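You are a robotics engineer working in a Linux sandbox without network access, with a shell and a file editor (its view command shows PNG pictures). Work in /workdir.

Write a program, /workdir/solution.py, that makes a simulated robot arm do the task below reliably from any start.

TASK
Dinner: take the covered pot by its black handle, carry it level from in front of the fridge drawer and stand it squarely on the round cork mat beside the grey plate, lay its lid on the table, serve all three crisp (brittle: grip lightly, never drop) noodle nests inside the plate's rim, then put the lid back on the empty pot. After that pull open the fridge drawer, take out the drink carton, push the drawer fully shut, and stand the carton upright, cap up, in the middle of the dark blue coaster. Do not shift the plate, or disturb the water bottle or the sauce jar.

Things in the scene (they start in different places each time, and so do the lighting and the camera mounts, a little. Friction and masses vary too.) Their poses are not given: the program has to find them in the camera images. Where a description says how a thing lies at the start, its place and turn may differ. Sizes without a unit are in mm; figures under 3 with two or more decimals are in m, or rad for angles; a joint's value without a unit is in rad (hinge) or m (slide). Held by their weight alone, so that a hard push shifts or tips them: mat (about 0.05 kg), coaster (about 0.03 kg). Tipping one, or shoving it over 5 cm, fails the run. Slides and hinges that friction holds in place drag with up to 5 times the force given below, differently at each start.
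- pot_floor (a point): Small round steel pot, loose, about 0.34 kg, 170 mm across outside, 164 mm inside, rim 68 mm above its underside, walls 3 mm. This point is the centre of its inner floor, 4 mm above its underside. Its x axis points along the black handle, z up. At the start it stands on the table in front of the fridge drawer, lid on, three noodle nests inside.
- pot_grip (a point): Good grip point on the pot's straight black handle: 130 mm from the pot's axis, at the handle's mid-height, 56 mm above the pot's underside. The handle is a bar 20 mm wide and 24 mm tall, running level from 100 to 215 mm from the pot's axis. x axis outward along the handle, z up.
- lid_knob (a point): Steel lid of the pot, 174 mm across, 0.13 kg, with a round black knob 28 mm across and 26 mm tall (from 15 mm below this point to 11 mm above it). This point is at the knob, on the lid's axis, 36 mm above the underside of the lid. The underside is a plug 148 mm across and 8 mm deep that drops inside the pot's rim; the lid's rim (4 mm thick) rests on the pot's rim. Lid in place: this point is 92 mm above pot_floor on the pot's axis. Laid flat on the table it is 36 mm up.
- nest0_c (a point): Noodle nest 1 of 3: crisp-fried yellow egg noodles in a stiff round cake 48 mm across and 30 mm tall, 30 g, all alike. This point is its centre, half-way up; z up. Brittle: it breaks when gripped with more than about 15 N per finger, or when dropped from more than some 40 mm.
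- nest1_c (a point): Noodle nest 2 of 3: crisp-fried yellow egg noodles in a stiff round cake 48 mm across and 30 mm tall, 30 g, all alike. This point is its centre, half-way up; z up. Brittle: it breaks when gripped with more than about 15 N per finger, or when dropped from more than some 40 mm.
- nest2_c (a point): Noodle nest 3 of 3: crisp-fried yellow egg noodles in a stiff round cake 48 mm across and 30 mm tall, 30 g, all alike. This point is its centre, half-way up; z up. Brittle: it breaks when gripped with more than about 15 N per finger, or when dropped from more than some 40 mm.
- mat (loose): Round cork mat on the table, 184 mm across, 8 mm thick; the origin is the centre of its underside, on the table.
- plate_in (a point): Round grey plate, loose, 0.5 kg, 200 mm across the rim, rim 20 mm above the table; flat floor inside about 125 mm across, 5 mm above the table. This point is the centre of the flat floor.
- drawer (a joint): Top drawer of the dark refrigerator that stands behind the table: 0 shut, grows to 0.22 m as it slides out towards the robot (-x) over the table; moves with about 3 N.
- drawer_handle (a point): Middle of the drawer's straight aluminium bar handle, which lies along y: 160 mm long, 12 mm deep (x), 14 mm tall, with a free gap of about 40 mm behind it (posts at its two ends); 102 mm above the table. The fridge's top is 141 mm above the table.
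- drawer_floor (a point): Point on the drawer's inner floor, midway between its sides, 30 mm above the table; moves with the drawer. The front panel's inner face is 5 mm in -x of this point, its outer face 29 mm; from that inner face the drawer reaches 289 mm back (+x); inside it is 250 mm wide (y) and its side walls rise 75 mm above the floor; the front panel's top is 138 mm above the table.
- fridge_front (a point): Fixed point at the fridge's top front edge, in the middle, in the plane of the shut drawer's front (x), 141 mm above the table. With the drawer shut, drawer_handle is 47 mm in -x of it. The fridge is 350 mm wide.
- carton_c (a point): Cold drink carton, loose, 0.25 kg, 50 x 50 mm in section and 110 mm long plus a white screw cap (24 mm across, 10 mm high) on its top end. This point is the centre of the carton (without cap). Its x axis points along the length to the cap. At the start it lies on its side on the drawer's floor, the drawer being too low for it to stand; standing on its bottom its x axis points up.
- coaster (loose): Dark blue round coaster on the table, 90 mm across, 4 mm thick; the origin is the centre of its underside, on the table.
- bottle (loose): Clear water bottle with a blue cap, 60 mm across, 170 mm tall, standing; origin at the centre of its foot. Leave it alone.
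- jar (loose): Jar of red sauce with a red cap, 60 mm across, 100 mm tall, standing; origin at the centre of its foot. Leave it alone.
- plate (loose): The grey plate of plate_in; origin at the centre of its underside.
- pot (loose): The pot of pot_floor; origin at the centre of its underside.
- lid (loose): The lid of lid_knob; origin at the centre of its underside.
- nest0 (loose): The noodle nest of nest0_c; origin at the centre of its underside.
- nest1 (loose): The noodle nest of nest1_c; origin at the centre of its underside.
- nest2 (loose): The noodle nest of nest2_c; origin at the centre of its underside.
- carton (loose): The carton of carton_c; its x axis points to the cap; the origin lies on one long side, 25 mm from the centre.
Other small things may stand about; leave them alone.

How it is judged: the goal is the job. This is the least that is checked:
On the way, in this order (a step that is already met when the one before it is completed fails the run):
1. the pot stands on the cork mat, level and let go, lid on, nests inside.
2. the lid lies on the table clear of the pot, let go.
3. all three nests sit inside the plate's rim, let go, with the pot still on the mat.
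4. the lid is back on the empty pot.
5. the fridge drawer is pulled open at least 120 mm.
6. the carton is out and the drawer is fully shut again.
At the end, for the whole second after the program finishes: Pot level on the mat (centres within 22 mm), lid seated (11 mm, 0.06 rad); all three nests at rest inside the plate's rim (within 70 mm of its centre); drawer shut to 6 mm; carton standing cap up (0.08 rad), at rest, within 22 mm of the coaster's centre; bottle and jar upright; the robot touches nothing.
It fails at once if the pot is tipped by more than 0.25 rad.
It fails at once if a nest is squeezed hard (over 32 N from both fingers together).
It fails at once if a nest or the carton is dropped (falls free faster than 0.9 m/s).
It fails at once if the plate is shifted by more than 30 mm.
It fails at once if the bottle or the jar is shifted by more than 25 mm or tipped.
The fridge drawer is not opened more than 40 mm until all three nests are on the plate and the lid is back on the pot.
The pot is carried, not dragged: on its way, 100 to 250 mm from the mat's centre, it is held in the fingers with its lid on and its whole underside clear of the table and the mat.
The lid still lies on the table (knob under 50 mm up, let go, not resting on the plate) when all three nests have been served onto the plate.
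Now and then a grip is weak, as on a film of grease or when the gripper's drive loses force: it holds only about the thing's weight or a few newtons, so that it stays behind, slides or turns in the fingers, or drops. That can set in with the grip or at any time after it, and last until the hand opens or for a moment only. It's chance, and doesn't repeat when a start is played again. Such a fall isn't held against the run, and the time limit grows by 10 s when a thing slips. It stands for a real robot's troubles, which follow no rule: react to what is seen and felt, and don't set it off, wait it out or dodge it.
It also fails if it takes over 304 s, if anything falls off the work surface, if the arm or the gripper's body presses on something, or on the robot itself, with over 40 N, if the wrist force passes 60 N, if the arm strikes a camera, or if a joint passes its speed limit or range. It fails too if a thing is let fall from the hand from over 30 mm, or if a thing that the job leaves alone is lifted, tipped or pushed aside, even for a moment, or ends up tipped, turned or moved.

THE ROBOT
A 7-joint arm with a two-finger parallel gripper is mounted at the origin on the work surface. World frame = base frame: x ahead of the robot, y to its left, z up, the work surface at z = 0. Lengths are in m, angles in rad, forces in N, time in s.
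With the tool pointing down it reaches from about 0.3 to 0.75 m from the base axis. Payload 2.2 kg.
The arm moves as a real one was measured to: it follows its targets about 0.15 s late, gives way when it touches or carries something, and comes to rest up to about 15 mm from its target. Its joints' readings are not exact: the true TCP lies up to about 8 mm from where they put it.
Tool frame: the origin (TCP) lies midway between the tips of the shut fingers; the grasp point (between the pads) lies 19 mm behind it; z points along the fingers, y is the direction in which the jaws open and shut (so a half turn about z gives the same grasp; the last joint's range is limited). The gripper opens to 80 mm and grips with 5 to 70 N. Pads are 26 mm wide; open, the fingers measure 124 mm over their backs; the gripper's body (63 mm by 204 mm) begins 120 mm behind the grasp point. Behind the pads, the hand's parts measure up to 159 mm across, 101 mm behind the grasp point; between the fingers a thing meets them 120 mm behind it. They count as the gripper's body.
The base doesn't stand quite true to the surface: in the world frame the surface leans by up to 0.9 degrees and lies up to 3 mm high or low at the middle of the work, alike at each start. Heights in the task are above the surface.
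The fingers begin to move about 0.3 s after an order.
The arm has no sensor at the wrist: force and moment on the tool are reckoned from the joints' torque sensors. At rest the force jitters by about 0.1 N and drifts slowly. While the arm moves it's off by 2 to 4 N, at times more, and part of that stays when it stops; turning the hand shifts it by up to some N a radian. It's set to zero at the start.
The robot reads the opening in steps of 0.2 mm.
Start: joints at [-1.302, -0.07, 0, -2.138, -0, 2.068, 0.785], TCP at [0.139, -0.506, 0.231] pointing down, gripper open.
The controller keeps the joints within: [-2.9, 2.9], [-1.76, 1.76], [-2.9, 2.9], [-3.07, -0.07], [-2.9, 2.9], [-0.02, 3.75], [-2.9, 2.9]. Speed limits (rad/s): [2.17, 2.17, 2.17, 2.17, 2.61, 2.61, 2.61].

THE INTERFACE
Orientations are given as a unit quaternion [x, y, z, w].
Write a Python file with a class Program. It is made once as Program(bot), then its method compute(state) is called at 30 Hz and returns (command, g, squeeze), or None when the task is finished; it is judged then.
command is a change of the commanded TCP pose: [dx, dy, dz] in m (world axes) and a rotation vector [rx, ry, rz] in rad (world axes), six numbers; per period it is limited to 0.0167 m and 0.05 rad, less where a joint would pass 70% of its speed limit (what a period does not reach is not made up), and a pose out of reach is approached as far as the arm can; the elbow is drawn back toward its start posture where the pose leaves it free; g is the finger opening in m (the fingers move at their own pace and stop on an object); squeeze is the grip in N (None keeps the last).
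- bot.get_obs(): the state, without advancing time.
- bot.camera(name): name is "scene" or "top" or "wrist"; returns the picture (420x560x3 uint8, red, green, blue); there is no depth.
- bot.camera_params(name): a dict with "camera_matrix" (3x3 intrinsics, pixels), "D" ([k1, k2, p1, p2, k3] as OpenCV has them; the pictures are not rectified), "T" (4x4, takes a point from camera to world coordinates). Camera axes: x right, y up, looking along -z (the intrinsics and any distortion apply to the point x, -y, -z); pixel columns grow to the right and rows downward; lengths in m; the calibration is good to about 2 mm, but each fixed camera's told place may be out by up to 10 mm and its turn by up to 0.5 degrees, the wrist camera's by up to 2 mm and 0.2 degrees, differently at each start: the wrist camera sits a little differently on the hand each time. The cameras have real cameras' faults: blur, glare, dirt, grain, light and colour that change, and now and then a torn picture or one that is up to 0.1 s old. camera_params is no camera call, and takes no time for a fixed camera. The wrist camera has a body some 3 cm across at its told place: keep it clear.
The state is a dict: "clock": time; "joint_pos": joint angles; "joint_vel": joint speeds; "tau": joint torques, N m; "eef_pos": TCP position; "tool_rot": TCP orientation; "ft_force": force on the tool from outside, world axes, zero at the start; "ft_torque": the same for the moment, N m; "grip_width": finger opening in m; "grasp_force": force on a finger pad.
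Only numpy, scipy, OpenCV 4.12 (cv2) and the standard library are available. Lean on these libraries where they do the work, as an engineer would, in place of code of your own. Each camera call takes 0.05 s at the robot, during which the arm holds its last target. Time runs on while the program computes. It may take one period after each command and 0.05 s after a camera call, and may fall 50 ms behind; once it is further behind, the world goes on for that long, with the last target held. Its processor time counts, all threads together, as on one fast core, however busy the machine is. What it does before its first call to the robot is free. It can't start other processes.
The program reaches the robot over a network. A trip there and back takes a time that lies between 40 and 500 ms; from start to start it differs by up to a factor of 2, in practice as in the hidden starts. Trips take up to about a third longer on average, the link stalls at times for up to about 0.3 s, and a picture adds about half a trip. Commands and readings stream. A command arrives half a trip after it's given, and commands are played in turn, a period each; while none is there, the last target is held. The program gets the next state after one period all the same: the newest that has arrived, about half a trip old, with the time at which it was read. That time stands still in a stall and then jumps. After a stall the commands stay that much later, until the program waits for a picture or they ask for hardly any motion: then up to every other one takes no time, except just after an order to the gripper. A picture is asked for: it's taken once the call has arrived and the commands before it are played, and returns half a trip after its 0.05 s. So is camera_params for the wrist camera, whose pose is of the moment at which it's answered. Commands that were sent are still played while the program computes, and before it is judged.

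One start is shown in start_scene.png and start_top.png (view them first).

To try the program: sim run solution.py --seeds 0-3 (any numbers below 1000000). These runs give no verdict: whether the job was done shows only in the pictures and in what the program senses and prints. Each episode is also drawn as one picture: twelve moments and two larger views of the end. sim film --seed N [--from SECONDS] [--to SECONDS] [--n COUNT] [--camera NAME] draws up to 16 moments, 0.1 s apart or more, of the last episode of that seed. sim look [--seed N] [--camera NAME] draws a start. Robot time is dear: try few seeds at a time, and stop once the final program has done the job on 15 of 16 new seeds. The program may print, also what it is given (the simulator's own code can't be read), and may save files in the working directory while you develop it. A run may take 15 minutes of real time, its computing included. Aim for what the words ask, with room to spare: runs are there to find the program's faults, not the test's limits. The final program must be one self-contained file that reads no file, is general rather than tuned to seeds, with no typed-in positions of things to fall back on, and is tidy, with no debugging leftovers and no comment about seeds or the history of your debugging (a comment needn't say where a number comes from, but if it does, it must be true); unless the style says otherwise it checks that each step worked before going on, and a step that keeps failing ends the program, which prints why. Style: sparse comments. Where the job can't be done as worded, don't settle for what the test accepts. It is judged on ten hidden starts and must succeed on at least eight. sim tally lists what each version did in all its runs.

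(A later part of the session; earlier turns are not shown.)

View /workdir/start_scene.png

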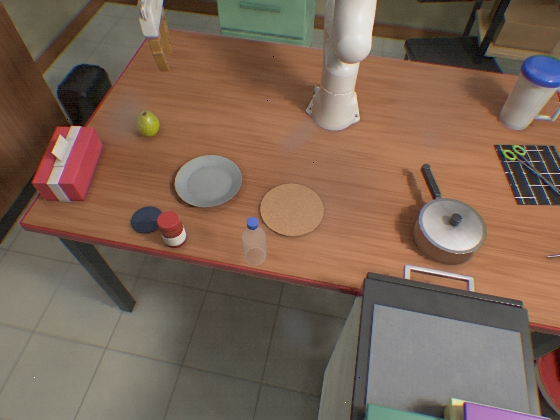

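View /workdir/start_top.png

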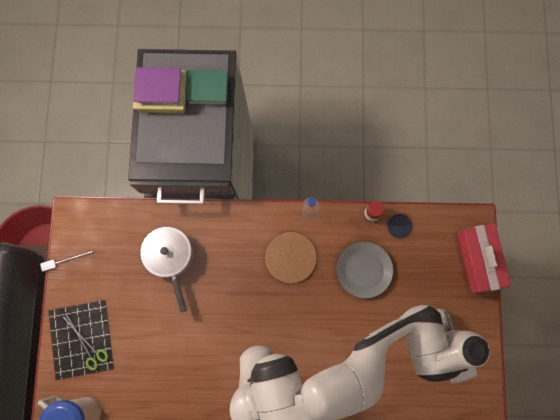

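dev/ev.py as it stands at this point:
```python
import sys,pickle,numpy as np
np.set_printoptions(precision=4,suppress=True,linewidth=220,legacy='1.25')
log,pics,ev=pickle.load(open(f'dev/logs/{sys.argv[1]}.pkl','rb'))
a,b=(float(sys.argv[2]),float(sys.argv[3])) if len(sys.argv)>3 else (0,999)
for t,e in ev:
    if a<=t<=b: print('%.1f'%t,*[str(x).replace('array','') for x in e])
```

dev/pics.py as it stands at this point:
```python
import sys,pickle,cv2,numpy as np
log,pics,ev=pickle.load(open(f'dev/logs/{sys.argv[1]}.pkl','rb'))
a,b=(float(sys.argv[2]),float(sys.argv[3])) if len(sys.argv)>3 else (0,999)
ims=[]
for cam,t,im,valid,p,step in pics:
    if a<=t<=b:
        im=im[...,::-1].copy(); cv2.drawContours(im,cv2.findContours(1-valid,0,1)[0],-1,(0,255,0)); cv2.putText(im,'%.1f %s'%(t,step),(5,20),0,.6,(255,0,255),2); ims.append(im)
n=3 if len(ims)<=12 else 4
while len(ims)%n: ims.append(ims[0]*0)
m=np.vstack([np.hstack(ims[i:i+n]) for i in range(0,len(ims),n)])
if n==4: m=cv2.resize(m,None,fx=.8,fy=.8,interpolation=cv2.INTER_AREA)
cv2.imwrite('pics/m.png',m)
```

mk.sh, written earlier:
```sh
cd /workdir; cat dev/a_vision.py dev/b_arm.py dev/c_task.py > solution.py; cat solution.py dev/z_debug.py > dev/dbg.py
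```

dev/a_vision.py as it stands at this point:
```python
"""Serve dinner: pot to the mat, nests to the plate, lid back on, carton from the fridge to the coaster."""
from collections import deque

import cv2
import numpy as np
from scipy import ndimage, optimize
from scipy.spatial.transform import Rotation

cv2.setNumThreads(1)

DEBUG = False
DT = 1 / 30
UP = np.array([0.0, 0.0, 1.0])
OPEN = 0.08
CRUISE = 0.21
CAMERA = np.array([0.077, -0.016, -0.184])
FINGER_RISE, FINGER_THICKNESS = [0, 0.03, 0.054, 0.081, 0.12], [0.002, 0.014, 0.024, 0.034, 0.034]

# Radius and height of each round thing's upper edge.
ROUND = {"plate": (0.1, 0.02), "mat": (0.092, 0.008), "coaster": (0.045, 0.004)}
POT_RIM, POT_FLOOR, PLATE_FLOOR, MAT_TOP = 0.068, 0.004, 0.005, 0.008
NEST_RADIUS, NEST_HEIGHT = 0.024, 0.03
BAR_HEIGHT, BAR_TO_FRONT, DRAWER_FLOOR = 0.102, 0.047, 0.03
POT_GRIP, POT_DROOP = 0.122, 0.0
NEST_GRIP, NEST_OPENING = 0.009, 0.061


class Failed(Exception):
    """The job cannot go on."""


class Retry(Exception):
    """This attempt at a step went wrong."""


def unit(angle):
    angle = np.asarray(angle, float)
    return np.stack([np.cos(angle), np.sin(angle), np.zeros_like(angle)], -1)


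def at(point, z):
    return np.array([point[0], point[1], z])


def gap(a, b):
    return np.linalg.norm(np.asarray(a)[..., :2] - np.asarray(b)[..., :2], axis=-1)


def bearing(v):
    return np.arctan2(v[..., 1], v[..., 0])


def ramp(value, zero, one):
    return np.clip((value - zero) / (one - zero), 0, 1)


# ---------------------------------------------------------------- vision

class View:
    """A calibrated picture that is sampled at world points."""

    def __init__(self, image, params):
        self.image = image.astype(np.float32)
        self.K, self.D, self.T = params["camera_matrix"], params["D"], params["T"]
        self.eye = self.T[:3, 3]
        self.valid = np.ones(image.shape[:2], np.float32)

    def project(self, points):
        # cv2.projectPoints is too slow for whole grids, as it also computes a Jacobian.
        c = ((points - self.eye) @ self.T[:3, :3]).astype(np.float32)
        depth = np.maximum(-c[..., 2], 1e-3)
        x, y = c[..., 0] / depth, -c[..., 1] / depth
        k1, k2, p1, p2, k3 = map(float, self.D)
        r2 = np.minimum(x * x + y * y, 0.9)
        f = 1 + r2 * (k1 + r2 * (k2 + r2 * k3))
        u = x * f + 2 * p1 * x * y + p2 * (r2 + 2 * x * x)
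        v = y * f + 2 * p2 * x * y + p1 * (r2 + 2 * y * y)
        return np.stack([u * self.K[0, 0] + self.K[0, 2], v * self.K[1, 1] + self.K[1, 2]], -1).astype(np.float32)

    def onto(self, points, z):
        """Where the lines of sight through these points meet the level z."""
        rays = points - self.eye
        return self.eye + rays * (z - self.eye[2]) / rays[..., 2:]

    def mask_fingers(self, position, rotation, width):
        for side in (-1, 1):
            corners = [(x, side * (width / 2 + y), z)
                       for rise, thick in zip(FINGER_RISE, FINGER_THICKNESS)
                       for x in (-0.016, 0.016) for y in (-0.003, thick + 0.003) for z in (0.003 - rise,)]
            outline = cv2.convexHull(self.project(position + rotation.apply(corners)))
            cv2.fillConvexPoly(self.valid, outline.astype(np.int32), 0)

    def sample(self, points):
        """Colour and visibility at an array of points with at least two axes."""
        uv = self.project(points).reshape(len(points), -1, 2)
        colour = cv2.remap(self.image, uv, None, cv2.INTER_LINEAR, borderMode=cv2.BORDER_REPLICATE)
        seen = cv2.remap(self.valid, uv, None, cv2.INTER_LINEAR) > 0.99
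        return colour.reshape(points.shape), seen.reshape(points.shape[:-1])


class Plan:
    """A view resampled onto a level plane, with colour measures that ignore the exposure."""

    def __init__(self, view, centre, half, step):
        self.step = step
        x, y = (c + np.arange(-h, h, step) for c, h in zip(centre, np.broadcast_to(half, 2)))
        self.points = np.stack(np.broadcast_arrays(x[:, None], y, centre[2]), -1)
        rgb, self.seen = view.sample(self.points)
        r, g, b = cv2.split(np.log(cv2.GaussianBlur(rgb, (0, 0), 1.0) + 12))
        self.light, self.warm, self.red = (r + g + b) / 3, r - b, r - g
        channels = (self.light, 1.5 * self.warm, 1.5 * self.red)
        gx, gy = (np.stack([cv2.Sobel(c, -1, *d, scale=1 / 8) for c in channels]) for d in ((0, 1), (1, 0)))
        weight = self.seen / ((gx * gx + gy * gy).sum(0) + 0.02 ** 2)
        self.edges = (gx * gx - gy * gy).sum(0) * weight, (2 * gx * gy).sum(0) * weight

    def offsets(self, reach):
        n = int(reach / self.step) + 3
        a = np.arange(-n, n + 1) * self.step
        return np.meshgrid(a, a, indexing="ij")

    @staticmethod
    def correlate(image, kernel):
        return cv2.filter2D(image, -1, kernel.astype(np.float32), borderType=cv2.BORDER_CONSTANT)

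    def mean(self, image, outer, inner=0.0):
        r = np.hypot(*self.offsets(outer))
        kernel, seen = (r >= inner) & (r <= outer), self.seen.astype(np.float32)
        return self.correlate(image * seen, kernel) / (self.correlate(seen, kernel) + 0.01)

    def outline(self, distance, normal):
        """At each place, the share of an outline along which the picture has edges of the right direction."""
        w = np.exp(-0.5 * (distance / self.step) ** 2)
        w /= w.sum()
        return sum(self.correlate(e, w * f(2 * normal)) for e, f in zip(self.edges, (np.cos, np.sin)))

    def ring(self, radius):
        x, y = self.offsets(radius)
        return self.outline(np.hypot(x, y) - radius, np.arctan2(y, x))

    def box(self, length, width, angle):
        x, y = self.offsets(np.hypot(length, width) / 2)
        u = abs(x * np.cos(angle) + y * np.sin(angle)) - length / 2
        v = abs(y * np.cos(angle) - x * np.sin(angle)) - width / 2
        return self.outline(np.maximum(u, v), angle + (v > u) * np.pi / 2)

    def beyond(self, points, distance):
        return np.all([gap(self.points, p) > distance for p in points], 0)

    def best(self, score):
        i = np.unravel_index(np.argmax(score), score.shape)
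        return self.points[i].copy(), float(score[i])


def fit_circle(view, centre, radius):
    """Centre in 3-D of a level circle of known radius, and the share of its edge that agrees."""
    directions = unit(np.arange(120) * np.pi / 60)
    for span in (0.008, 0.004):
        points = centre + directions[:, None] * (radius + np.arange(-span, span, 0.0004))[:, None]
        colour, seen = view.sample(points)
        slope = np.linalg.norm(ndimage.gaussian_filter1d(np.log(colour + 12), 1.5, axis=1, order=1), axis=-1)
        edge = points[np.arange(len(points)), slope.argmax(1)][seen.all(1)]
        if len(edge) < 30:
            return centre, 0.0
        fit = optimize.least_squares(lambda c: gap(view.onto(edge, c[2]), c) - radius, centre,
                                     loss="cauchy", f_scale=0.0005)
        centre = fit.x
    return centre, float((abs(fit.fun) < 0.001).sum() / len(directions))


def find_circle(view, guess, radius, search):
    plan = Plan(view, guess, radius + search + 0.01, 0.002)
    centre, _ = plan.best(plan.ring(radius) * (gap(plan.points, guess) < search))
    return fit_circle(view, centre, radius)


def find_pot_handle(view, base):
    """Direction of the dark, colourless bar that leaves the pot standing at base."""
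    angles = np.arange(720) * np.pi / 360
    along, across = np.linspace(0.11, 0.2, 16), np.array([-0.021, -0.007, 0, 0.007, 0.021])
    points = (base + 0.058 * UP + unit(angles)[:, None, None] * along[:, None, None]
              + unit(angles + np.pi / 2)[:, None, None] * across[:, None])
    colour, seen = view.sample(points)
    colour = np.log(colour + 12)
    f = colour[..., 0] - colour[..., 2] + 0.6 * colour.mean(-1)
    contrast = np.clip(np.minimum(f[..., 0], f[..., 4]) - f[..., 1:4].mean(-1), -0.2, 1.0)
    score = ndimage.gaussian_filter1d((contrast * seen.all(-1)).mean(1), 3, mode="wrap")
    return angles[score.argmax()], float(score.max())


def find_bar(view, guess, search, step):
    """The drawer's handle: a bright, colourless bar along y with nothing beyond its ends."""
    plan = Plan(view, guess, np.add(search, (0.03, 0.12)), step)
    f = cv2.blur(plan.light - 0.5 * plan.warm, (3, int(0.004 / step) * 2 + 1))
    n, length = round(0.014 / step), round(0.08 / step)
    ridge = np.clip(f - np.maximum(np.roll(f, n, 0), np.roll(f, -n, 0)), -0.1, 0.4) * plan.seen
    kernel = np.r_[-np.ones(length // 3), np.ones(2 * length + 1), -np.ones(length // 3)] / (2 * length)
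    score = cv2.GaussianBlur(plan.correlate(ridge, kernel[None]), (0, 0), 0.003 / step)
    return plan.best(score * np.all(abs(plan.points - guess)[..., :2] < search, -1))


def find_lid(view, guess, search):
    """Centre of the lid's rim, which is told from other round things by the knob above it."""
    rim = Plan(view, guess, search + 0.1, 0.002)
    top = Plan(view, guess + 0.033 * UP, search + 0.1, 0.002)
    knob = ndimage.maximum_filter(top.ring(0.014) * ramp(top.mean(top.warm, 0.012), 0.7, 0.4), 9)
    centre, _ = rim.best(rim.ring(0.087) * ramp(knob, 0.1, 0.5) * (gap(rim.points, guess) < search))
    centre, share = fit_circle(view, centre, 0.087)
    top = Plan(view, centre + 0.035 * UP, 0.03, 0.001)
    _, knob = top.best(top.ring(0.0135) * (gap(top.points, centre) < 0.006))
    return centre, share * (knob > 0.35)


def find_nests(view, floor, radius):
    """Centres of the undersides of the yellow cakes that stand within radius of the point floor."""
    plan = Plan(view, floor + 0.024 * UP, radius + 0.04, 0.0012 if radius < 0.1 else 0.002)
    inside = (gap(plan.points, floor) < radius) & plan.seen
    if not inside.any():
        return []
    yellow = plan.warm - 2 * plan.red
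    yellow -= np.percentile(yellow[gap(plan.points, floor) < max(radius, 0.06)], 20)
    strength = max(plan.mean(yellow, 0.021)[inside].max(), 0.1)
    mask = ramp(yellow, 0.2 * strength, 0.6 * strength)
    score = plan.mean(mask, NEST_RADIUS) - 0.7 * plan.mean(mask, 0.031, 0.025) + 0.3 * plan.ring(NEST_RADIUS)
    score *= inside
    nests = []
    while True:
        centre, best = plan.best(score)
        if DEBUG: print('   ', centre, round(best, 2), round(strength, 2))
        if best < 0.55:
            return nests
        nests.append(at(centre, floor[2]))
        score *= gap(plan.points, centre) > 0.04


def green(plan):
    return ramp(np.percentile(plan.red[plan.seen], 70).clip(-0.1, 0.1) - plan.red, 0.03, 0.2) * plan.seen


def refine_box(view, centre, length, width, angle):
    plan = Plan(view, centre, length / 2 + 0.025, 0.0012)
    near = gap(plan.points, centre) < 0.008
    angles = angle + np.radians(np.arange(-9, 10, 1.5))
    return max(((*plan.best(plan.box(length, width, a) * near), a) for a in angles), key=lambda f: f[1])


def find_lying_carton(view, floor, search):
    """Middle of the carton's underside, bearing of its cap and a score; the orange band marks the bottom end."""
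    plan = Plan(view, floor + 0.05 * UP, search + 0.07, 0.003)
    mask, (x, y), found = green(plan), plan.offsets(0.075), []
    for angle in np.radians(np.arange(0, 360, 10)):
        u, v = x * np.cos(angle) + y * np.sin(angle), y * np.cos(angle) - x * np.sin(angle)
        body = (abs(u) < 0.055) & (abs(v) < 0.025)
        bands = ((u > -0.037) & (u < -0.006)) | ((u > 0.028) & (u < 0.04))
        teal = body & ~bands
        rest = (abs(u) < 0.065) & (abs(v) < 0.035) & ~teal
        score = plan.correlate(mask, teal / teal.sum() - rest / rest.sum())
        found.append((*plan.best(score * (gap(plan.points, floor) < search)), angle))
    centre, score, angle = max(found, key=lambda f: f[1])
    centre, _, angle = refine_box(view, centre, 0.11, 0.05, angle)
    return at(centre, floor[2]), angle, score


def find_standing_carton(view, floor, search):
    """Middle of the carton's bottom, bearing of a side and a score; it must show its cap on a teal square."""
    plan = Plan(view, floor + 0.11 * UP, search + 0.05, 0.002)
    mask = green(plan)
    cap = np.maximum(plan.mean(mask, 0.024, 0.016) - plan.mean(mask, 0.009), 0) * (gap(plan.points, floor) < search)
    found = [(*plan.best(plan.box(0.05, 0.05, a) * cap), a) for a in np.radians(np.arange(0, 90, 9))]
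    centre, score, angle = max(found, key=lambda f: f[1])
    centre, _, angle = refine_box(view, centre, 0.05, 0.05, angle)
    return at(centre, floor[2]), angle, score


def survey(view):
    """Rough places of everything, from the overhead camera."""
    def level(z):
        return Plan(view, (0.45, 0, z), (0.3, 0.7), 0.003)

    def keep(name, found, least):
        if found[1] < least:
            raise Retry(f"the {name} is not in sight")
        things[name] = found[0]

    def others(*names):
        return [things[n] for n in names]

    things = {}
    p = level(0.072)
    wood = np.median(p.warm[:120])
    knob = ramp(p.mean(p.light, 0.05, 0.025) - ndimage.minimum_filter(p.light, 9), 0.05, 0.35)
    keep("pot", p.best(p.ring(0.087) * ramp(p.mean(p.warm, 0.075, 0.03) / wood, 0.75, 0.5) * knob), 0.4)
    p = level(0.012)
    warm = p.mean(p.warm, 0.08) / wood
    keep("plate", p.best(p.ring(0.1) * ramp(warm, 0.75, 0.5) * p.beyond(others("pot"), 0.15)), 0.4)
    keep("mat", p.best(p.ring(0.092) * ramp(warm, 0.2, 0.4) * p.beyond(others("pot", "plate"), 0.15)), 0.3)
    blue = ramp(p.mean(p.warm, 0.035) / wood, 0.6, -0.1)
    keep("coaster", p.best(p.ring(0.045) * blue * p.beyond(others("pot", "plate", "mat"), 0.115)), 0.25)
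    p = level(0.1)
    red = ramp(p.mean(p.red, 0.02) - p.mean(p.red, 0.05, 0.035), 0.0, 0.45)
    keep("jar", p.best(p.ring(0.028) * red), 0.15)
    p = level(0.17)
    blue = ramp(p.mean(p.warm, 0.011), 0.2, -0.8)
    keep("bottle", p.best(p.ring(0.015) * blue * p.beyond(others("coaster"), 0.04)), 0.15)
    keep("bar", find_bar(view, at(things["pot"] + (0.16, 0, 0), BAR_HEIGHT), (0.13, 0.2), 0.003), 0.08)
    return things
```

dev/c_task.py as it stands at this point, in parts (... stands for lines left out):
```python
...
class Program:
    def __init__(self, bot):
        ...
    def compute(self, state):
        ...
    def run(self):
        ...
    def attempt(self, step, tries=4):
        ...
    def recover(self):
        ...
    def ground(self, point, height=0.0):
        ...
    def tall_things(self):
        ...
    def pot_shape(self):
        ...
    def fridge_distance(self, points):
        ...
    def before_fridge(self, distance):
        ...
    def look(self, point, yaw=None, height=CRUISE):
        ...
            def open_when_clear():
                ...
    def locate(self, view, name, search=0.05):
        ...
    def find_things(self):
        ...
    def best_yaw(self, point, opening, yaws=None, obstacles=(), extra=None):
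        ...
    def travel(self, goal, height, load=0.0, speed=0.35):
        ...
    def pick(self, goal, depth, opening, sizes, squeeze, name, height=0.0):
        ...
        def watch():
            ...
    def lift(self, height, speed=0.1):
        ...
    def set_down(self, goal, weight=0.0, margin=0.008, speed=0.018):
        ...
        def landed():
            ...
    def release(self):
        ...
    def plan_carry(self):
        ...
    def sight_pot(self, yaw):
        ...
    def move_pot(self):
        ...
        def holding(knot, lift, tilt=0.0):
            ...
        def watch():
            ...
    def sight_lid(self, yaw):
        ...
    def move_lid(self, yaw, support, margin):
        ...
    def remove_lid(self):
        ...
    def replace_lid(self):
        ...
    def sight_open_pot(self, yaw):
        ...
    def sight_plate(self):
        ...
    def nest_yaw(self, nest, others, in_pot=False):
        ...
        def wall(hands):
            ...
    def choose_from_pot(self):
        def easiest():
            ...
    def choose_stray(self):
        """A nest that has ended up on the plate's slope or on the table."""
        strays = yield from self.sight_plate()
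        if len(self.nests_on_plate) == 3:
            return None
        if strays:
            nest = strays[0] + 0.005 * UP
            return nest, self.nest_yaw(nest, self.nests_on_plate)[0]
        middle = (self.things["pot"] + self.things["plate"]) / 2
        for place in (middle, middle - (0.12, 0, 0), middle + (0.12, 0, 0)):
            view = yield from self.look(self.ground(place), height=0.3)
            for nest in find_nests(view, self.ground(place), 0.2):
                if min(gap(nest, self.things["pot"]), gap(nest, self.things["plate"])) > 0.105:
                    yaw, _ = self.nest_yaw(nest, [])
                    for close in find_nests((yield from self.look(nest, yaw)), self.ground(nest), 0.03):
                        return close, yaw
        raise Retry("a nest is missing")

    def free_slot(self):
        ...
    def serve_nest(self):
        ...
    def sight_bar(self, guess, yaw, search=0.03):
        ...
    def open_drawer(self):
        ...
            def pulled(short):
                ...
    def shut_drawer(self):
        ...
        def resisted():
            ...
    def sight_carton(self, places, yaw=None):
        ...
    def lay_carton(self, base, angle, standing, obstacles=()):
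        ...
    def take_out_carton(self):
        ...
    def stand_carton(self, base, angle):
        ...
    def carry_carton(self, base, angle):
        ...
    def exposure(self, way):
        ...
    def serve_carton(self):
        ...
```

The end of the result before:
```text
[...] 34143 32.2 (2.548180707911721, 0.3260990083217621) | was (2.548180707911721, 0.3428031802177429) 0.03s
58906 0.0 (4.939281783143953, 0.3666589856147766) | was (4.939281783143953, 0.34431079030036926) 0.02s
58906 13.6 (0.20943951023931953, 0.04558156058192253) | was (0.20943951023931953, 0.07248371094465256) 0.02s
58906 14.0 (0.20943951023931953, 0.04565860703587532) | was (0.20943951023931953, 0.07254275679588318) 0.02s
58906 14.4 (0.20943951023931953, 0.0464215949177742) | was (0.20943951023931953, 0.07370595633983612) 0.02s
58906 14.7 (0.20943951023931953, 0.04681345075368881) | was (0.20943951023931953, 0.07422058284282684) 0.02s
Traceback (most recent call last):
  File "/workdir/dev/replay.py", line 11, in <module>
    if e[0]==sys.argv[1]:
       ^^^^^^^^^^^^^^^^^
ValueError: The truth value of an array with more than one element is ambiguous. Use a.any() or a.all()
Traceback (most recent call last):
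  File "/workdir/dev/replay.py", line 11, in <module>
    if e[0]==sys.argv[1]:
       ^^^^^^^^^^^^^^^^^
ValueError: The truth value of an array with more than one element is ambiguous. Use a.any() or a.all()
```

```bash
cd /workdir; rm dev/logs/9569.pkl.bak 2>/dev/null; mv dev/logs/9569.pkl dev/9569.pkl; sed -i 's/def find_nests(view, floor, radius):/def find_nests(view, floor, radius, least=0.6):/; s/if best < 0.55:/if best < least:/' dev/a_vision.py; sed -i 's/self.ground(place), 0.2):/self.ground(place), 0.2, 0.78):/' dev/c_task.py; sh dev/mk.sh; time sim run dev/dbg.py --seeds 0,2,4
```

```text
seed 0: ran (174.13 s, 3.84 s of it while the program computed)
  peaks (forces smoothed over 0.04 s; joint_speed as a share of its limit): {'wrist_N': 9.87, 'joint_speed': 0.53}
  printed:
    0.0 >> find_things
    0.0 tag 34143
    9.5 >> move_pot
    18.5   pick pot's handle [ 0.336  0.375  0.041 -0.593  0.   ] err [-0.8 -0.6  0.4] w 17.6 f 69.9
    26.0   down dz -0.9 dxy [1.8 0.4]
    30.4 >> remove_lid
    34.9   pick lid's knob [ 0.508 -0.04   0.094 -0.5    0.   ] err [-0.9 -0.3  0.5] w 25.0 f 40.0
    41.6   down dz -0.1 dxy [1.4 0.4]
    45.3 >> serve_nest
    54.5   pick nest [ 0.475 -0.02   0.023 -0.5    0.   ] err [-2.6  0.1  2.9] w 46.4 f 8.0
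    61.9   down dz -1.0 dxy [0.3 0.6]
    65.9 >> serve_nest
    73.9   pick nest [ 0.544 -0.021  0.023  0.5    0.   ] err [-0.9  1.2  0.3] w 46.2 f 8.0
    81.5   down dz -1.9 dxy [ 1.3 -1.2]
    85.0 >> serve_nest
    96.2   pick nest [ 0.509 -0.074  0.023 -1.5    0.   ] err [-0.9 -0.   0.7] w 46.2 f 8.0
    104.0   down dz -1.6 dxy [ 1.4 -0.3]
    107.7 >> replace_lid
    118.7   pick lid's knob [ 0.444  0.303  0.029 -0.5    0.   ] err [-0.8 -0.6  0.6] w 23.4 f 40.0
    126.5   down dz -1.1 dxy [-0.5  0.4]
    130.0 >> open_drawer
    139.8   pick drawer's handle [0.597 0.281 0.092 1.571 0.   ] err [ 1.4 -0.8  1.1] w 8.5 f 40.0
    146.7 >> take_out_carton
    153.6 take_out_carton: the carton is not in sight
    159.5 take_out_carton: the carton is not in sight
    165.4 take_out_carton: the carton is not in sight
    171.3 take_out_carton: the carton is not in sight
    171.3 Stopped: take_out_carton: the carton is not in sight (4 tries)
    172.7 end; trip 0.042 wall 513 levels [np.float64(0.3), np.float64(2.0), np.float64(5.1)]
seed 2: ran (216.26 s, 2.38 s of it while the program computed)
  peaks (forces smoothed over 0.04 s; joint_speed as a share of its limit): {'wrist_N': 27.59, 'joint_speed': 0.63}
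  printed:
    0.0 >> find_things
    0.0 tag 58906
    9.6 >> move_pot
    18.7   pick pot's handle [ 0.476  0.146  0.039 -1.388 -0.   ] err [-1.3  0.4  0.3] w 17.6 f 70.0
    26.6   down dz 1.2 dxy [ 0.3 -0.4]
    30.6 >> remove_lid
    35.1   pick lid's knob [ 0.488 -0.025  0.093  0.     0.   ] err [-0.4 -0.6 -0.3] w 25.0 f 40.0
    41.4   down dz 0.8 dxy [1.7 0.5]
    45.1 >> serve_nest
    55.4   pick nest [ 0.46   0.007  0.022 -0.8    0.   ] err [-0.9  0.2  0.6] w 46.2 f 8.0
    62.1   down dz 1.9 dxy [ 0.8 -0.3]
    65.6 >> serve_nest
    74.0   pick nest [ 0.53  -0.013  0.022  0.3    0.   ] err [-1.   0.9  0.8] w 46.4 f 8.0
    80.4   down dz -1.8 dxy [ 1.8 -0.8]
    84.2 >> serve_nest
    93.3   pick nest [ 0.482 -0.061  0.022 -1.7    0.   ] err [-0.9  0.2  0.7] w 46.2 f 8.0
    100.1   down dz -1.2 dxy [1.7 0.2]
    103.8 >> replace_lid
    115.2   pick lid's knob [0.438 0.283 0.027 0.    0.   ] err [-1.1  0.6  0.6] w 23.4 f 40.0
    122.8   down dz -1.2 dxy [-0.2  0.3]
    126.3 >> open_drawer
    134.5   pick drawer's handle [0.595 0.282 0.09  1.571 0.   ] err [4.2 0.9 0.3] w 8.5 f 39.9
    141.4 >> take_out_carton
    149.7   pick carton [ 0.531  0.305  0.047 -0.297  0.   ] err [-1.5 -0.7  0.3] w 48.3 f 35.0
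    155.9   down dz -1.7 dxy [0.4 1.4]
    159.8 >> shut_drawer
    171.8 >> serve_carton
    181.8   pick carton [ 0.282  0.273  0.02   0.777 -0.8  ] err [ 0.9 -0.2  0.2] w 48.0 f 45.0
    189.7   down dz 4.0 dxy [-0.8  0. ]
    200.7   pick carton [0.408 0.282 0.081 0.367 0.   ] err [-0.2  0.1 -0.1] w 48.0 f 40.0
    210.4   down dz -0.6 dxy [-0.5  0.4]
    214.2 Dinner is served.
    214.8 end; trip 0.041 wall 643 levels [np.float64(-0.7), np.float64(1.3), np.float64(3.3)]
seed 4: ran (225.42 s, 2.4 s of it while the program computed)
  peaks (forces smoothed over 0.04 s; joint_speed as a share of its limit): {'wrist_N': 27.49, 'joint_speed': 0.61}
  printed:
    0.0 >> find_things
    0.0 tag 28329
    9.6 >> move_pot
    18.2   pick pot's handle [ 0.494  0.368  0.037  0.698 -0.   ] err [-1.2 -1.9  1.3] w 17.6 f 69.8
    28.5   down dz -4.2 dxy [1.4 0.3]
    37.0 >> remove_lid
    42.0   pick lid's knob [ 0.479 -0.003  0.092  0.     0.   ] err [-0.3  0.1  0.4] w 25.0 f 40.0
    49.0   down dz 0.7 dxy [1.4 0.9]
    52.8 >> serve_nest
    59.9   pick nest [ 0.442  0.005  0.021 -0.2    0.   ] err [ 0.2 -0.1  0.1] w 46.4 f 8.0
    67.2   down dz -1.1 dxy [ 1.6 -0.1]
    70.9 >> serve_nest
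    79.5   pick nest [0.516 0.022 0.021 0.6   0.   ] err [-1.2  1.1  0.7] w 46.4 f 8.0
    88.2   down dz -2.7 dxy [ 1.3 -0.9]
    91.8 >> serve_nest
    101.4   pick nest [ 0.49  -0.046  0.021  1.7    0.   ] err [-0.6 -0.   0.6] w 46.4 f 8.0
    109.2   down dz 2.6 dxy [0.9 0.5]
    113.0 >> replace_lid
    124.4   pick lid's knob [0.451 0.294 0.025 0.    0.   ] err [-0.5 -0.6  0.7] w 23.4 f 40.0
    130.5   down dz -2.0 dxy [ 1.2 -0.2]
    134.1 >> open_drawer
    143.1   pick drawer's handle [0.602 0.313 0.088 1.571 0.   ] err [ 2.3 -1.   0.7] w 8.5 f 40.0
    150.3 >> take_out_carton
    159.5   pick carton [0.535 0.314 0.045 0.253 0.   ] err [-0.7 -0.4  0.2] w 48.3 f 35.0
    165.7   down dz -1.5 dxy [1.3 1.3]
    169.6 >> shut_drawer
    181.6 >> serve_carton
    190.9   pick carton [ 0.291  0.306  0.018  0.82  -0.8  ] err [ 0.4 -0.  -0.6] w 48.0 f 45.0
    198.8   down dz 7.7 dxy [-0.   0.9]
    210.0   pick carton [0.417 0.315 0.079 0.393 0.   ] err [-1.   0.3  0.2] w 48.2 f 40.0
    219.3   down dz -2.5 dxy [-0.8  1.3]
    223.3 Dinner is served.
    223.9 end; trip 0.053 wall 666 levels [np.float64(-2.3), np.float64(-0.2), np.float64(0.9)]
seed 0 drawn, picture: /workdir/pics/film_10_0.png
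seed 2 drawn, picture: /workdir/pics/film_10_2.png
seed 4 drawn, picture: /workdir/pics/film_10_4.png
3 run

real	11m22.945s
user	0m0.084s
sys	0m0.030s
```

```bash
cd /workdir; python3 dev/ev.py 34143 140 154; python3 dev/ev.py 58906 140 220 | grep -v pick;python3 dev/ev.py 28329 150 230 | grep carton; python3 dev/pics.py 34143 100 154; cp pics/m.png pics/a.png; python3 dev/pics.py 28329 110 230
```

View /workdir/pics/a.png

View /workdir/pics/m.png

View /workdir/pics/film_10_4.png

```text
146.7 find_bar 19 (([0.4001, 0.2813, 0.1115]), (0.03, 0.04), 0.001) (([0.3991, 0.3053, 0.1115]), 0.20674994587898254)
146.7 >> take_out_carton
150.3 find_standing_carton 20 (([0.5491, 0.3053, 0.0347]), 0.14) (([0.4323, 0.2545, 0.0347]), 0.0, 0.08011490106582642)
150.3 find_lying_carton 20 (([0.5491, 0.3053, 0.0347]), 0.14) (([0.5321, 0.3153, 0.0347]), 0.07853981633974483, 0.4451099634170532)
153.6 find_standing_carton 21 (([0.2873, 0.2813, 0.0045]), 0.14) (([0.1997, 0.3165, 0.0045]), 0.0, 0.016159912571310997)
153.6 find_lying_carton 21 (([0.2873, 0.2813, 0.0045]), 0.14) (([0.1887, 0.3537, 0.0045]), 1.4224433403753785, 0.08622203767299652)
153.6 take_out_carton: the carton is not in sight
141.4 find_bar 19 (([0.3977, 0.2817, 0.11  ]), (0.03, 0.04), 0.001) (([0.3987, 0.3047, 0.11  ]), 0.27093279361724854)
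141.4 >> take_out_carton
145.1 find_standing_carton 20 (([0.5487, 0.3047, 0.0333]), 0.14) (([0.5119, 0.3147, 0.0333]), 1.2304571226560024, 0.16471688449382782)
145.1 find_lying_carton 20 (([0.5487, 0.3047, 0.0333]), 0.14) (([0.5311, 0.3045, 0.0333]), 5.986479334340551, 0.6148377060890198)
155.9   down dz -1.7 dxy [0.4 1.4]
159.8 find_standing_carton 21 (([0.2849, 0.2817, 0.0029]), 0.14) (([0.2725, 0.2625, 0.0029]), 0.7068583470577035, 0.22508464753627777)
159.8 find_lying_carton 21 (([0.2849, 0.2817, 0.0029]), 0.14) (([0.2871, 0.2779, 0.0029]), 0.7766715171374766, 0.8115864992141724)
159.8 >> shut_drawer
171.8 find_bar 22 (([0.5922, 0.3045, 0.1104]), (0.03, 0.04), 0.001) (([0.5942, 0.2875, 0.1104]), 0.23419520258903503)
171.8 >> serve_carton
175.1 find_standing_carton 23 (([0.2871, 0.2779, 0.0029]), 0.14) (([0.2719, 0.2639, 0.0029]), 0.7330382858376184, 0.22339221835136414)
175.1 find_lying_carton 23 (([0.2871, 0.2779, 0.0029]), 0.14) (([0.2881, 0.2783, 0.0029]), 0.7766715171374766, 0.7963384985923767)
189.7   down dz 4.0 dxy [-0.8  0. ]
195.3 find_standing_carton 24 (([0.4049, 0.2817, 0.003 ]), 0.14) (([0.4081, 0.2821, 0.003 ]), 0.3665191429188092, 0.49662360548973083)
210.4   down dz -0.6 dxy [-0.5  0.4]
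214.2 find_standing_carton 25 (([ 0.5433, -0.3912, -0.0009]), 0.14) (([ 0.5385, -0.392 , -0.0009]), 0.9686577348568529, 0.5437235832214355)
214.2 Dinner is served.
214.8 end; trip 0.041 wall 643 levels [np.float64(-0.7), np.float64(1.3), np.float64(3.3)]
150.3 >> take_out_carton
154.1 find_standing_carton 19 (([0.5494, 0.312 , 0.0311]), 0.14) (([0.5146, 0.304 , 0.0311]), 0.3141592653589793, 0.20195932686328888)
154.1 find_lying_carton 19 (([0.5494, 0.312 , 0.0311]), 0.14) (([0.5354, 0.3142, 0.0311]), 0.2530727415391778, 0.5599778890609741)
159.5   pick carton [0.535 0.314 0.045 0.253 0.   ] err [-0.7 -0.4  0.2] w 48.3 f 35.0
169.6 find_standing_carton 20 (([0.2922, 0.313 , 0.0008]), 0.14) (([0.2846, 0.2958, 0.0008]), 0.8115781021773633, 0.20967914164066315)
169.6 find_lying_carton 20 (([0.2922, 0.313 , 0.0008]), 0.14) (([0.295 , 0.3104, 0.0008]), 0.8203047484373349, 0.7653552889823914)
181.6 >> serve_carton
184.9 find_standing_carton 22 (([0.295 , 0.3104, 0.0008]), 0.14) (([0.2822, 0.2972, 0.0008]), 0.7853981633974483, 0.20213836431503296)
184.9 find_lying_carton 22 (([0.295 , 0.3104, 0.0008]), 0.14) (([0.296 , 0.3114, 0.0008]), 0.8203047484373349, 0.7789382934570312)
190.9   pick carton [ 0.291  0.306  0.018  0.82  -0.8  ] err [ 0.4 -0.  -0.6] w 48.0 f 45.0
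204.5 find_standing_carton 23 (([0.4122, 0.313 , 0.0009]), 0.14) (([0.4166, 0.3146, 0.0009]), 0.39269908169872414, 0.49528858065605164)
210.0   pick carton [0.417 0.315 0.079 0.393 0.   ] err [-1.   0.3  0.2] w 48.2 f 40.0
223.3 find_standing_carton 24 (([ 0.4742, -0.5025, -0.0026]), 0.14) (([ 0.4694, -0.5013, -0.0026]), 0.7853981633974483, 0.5094171166419983)
```

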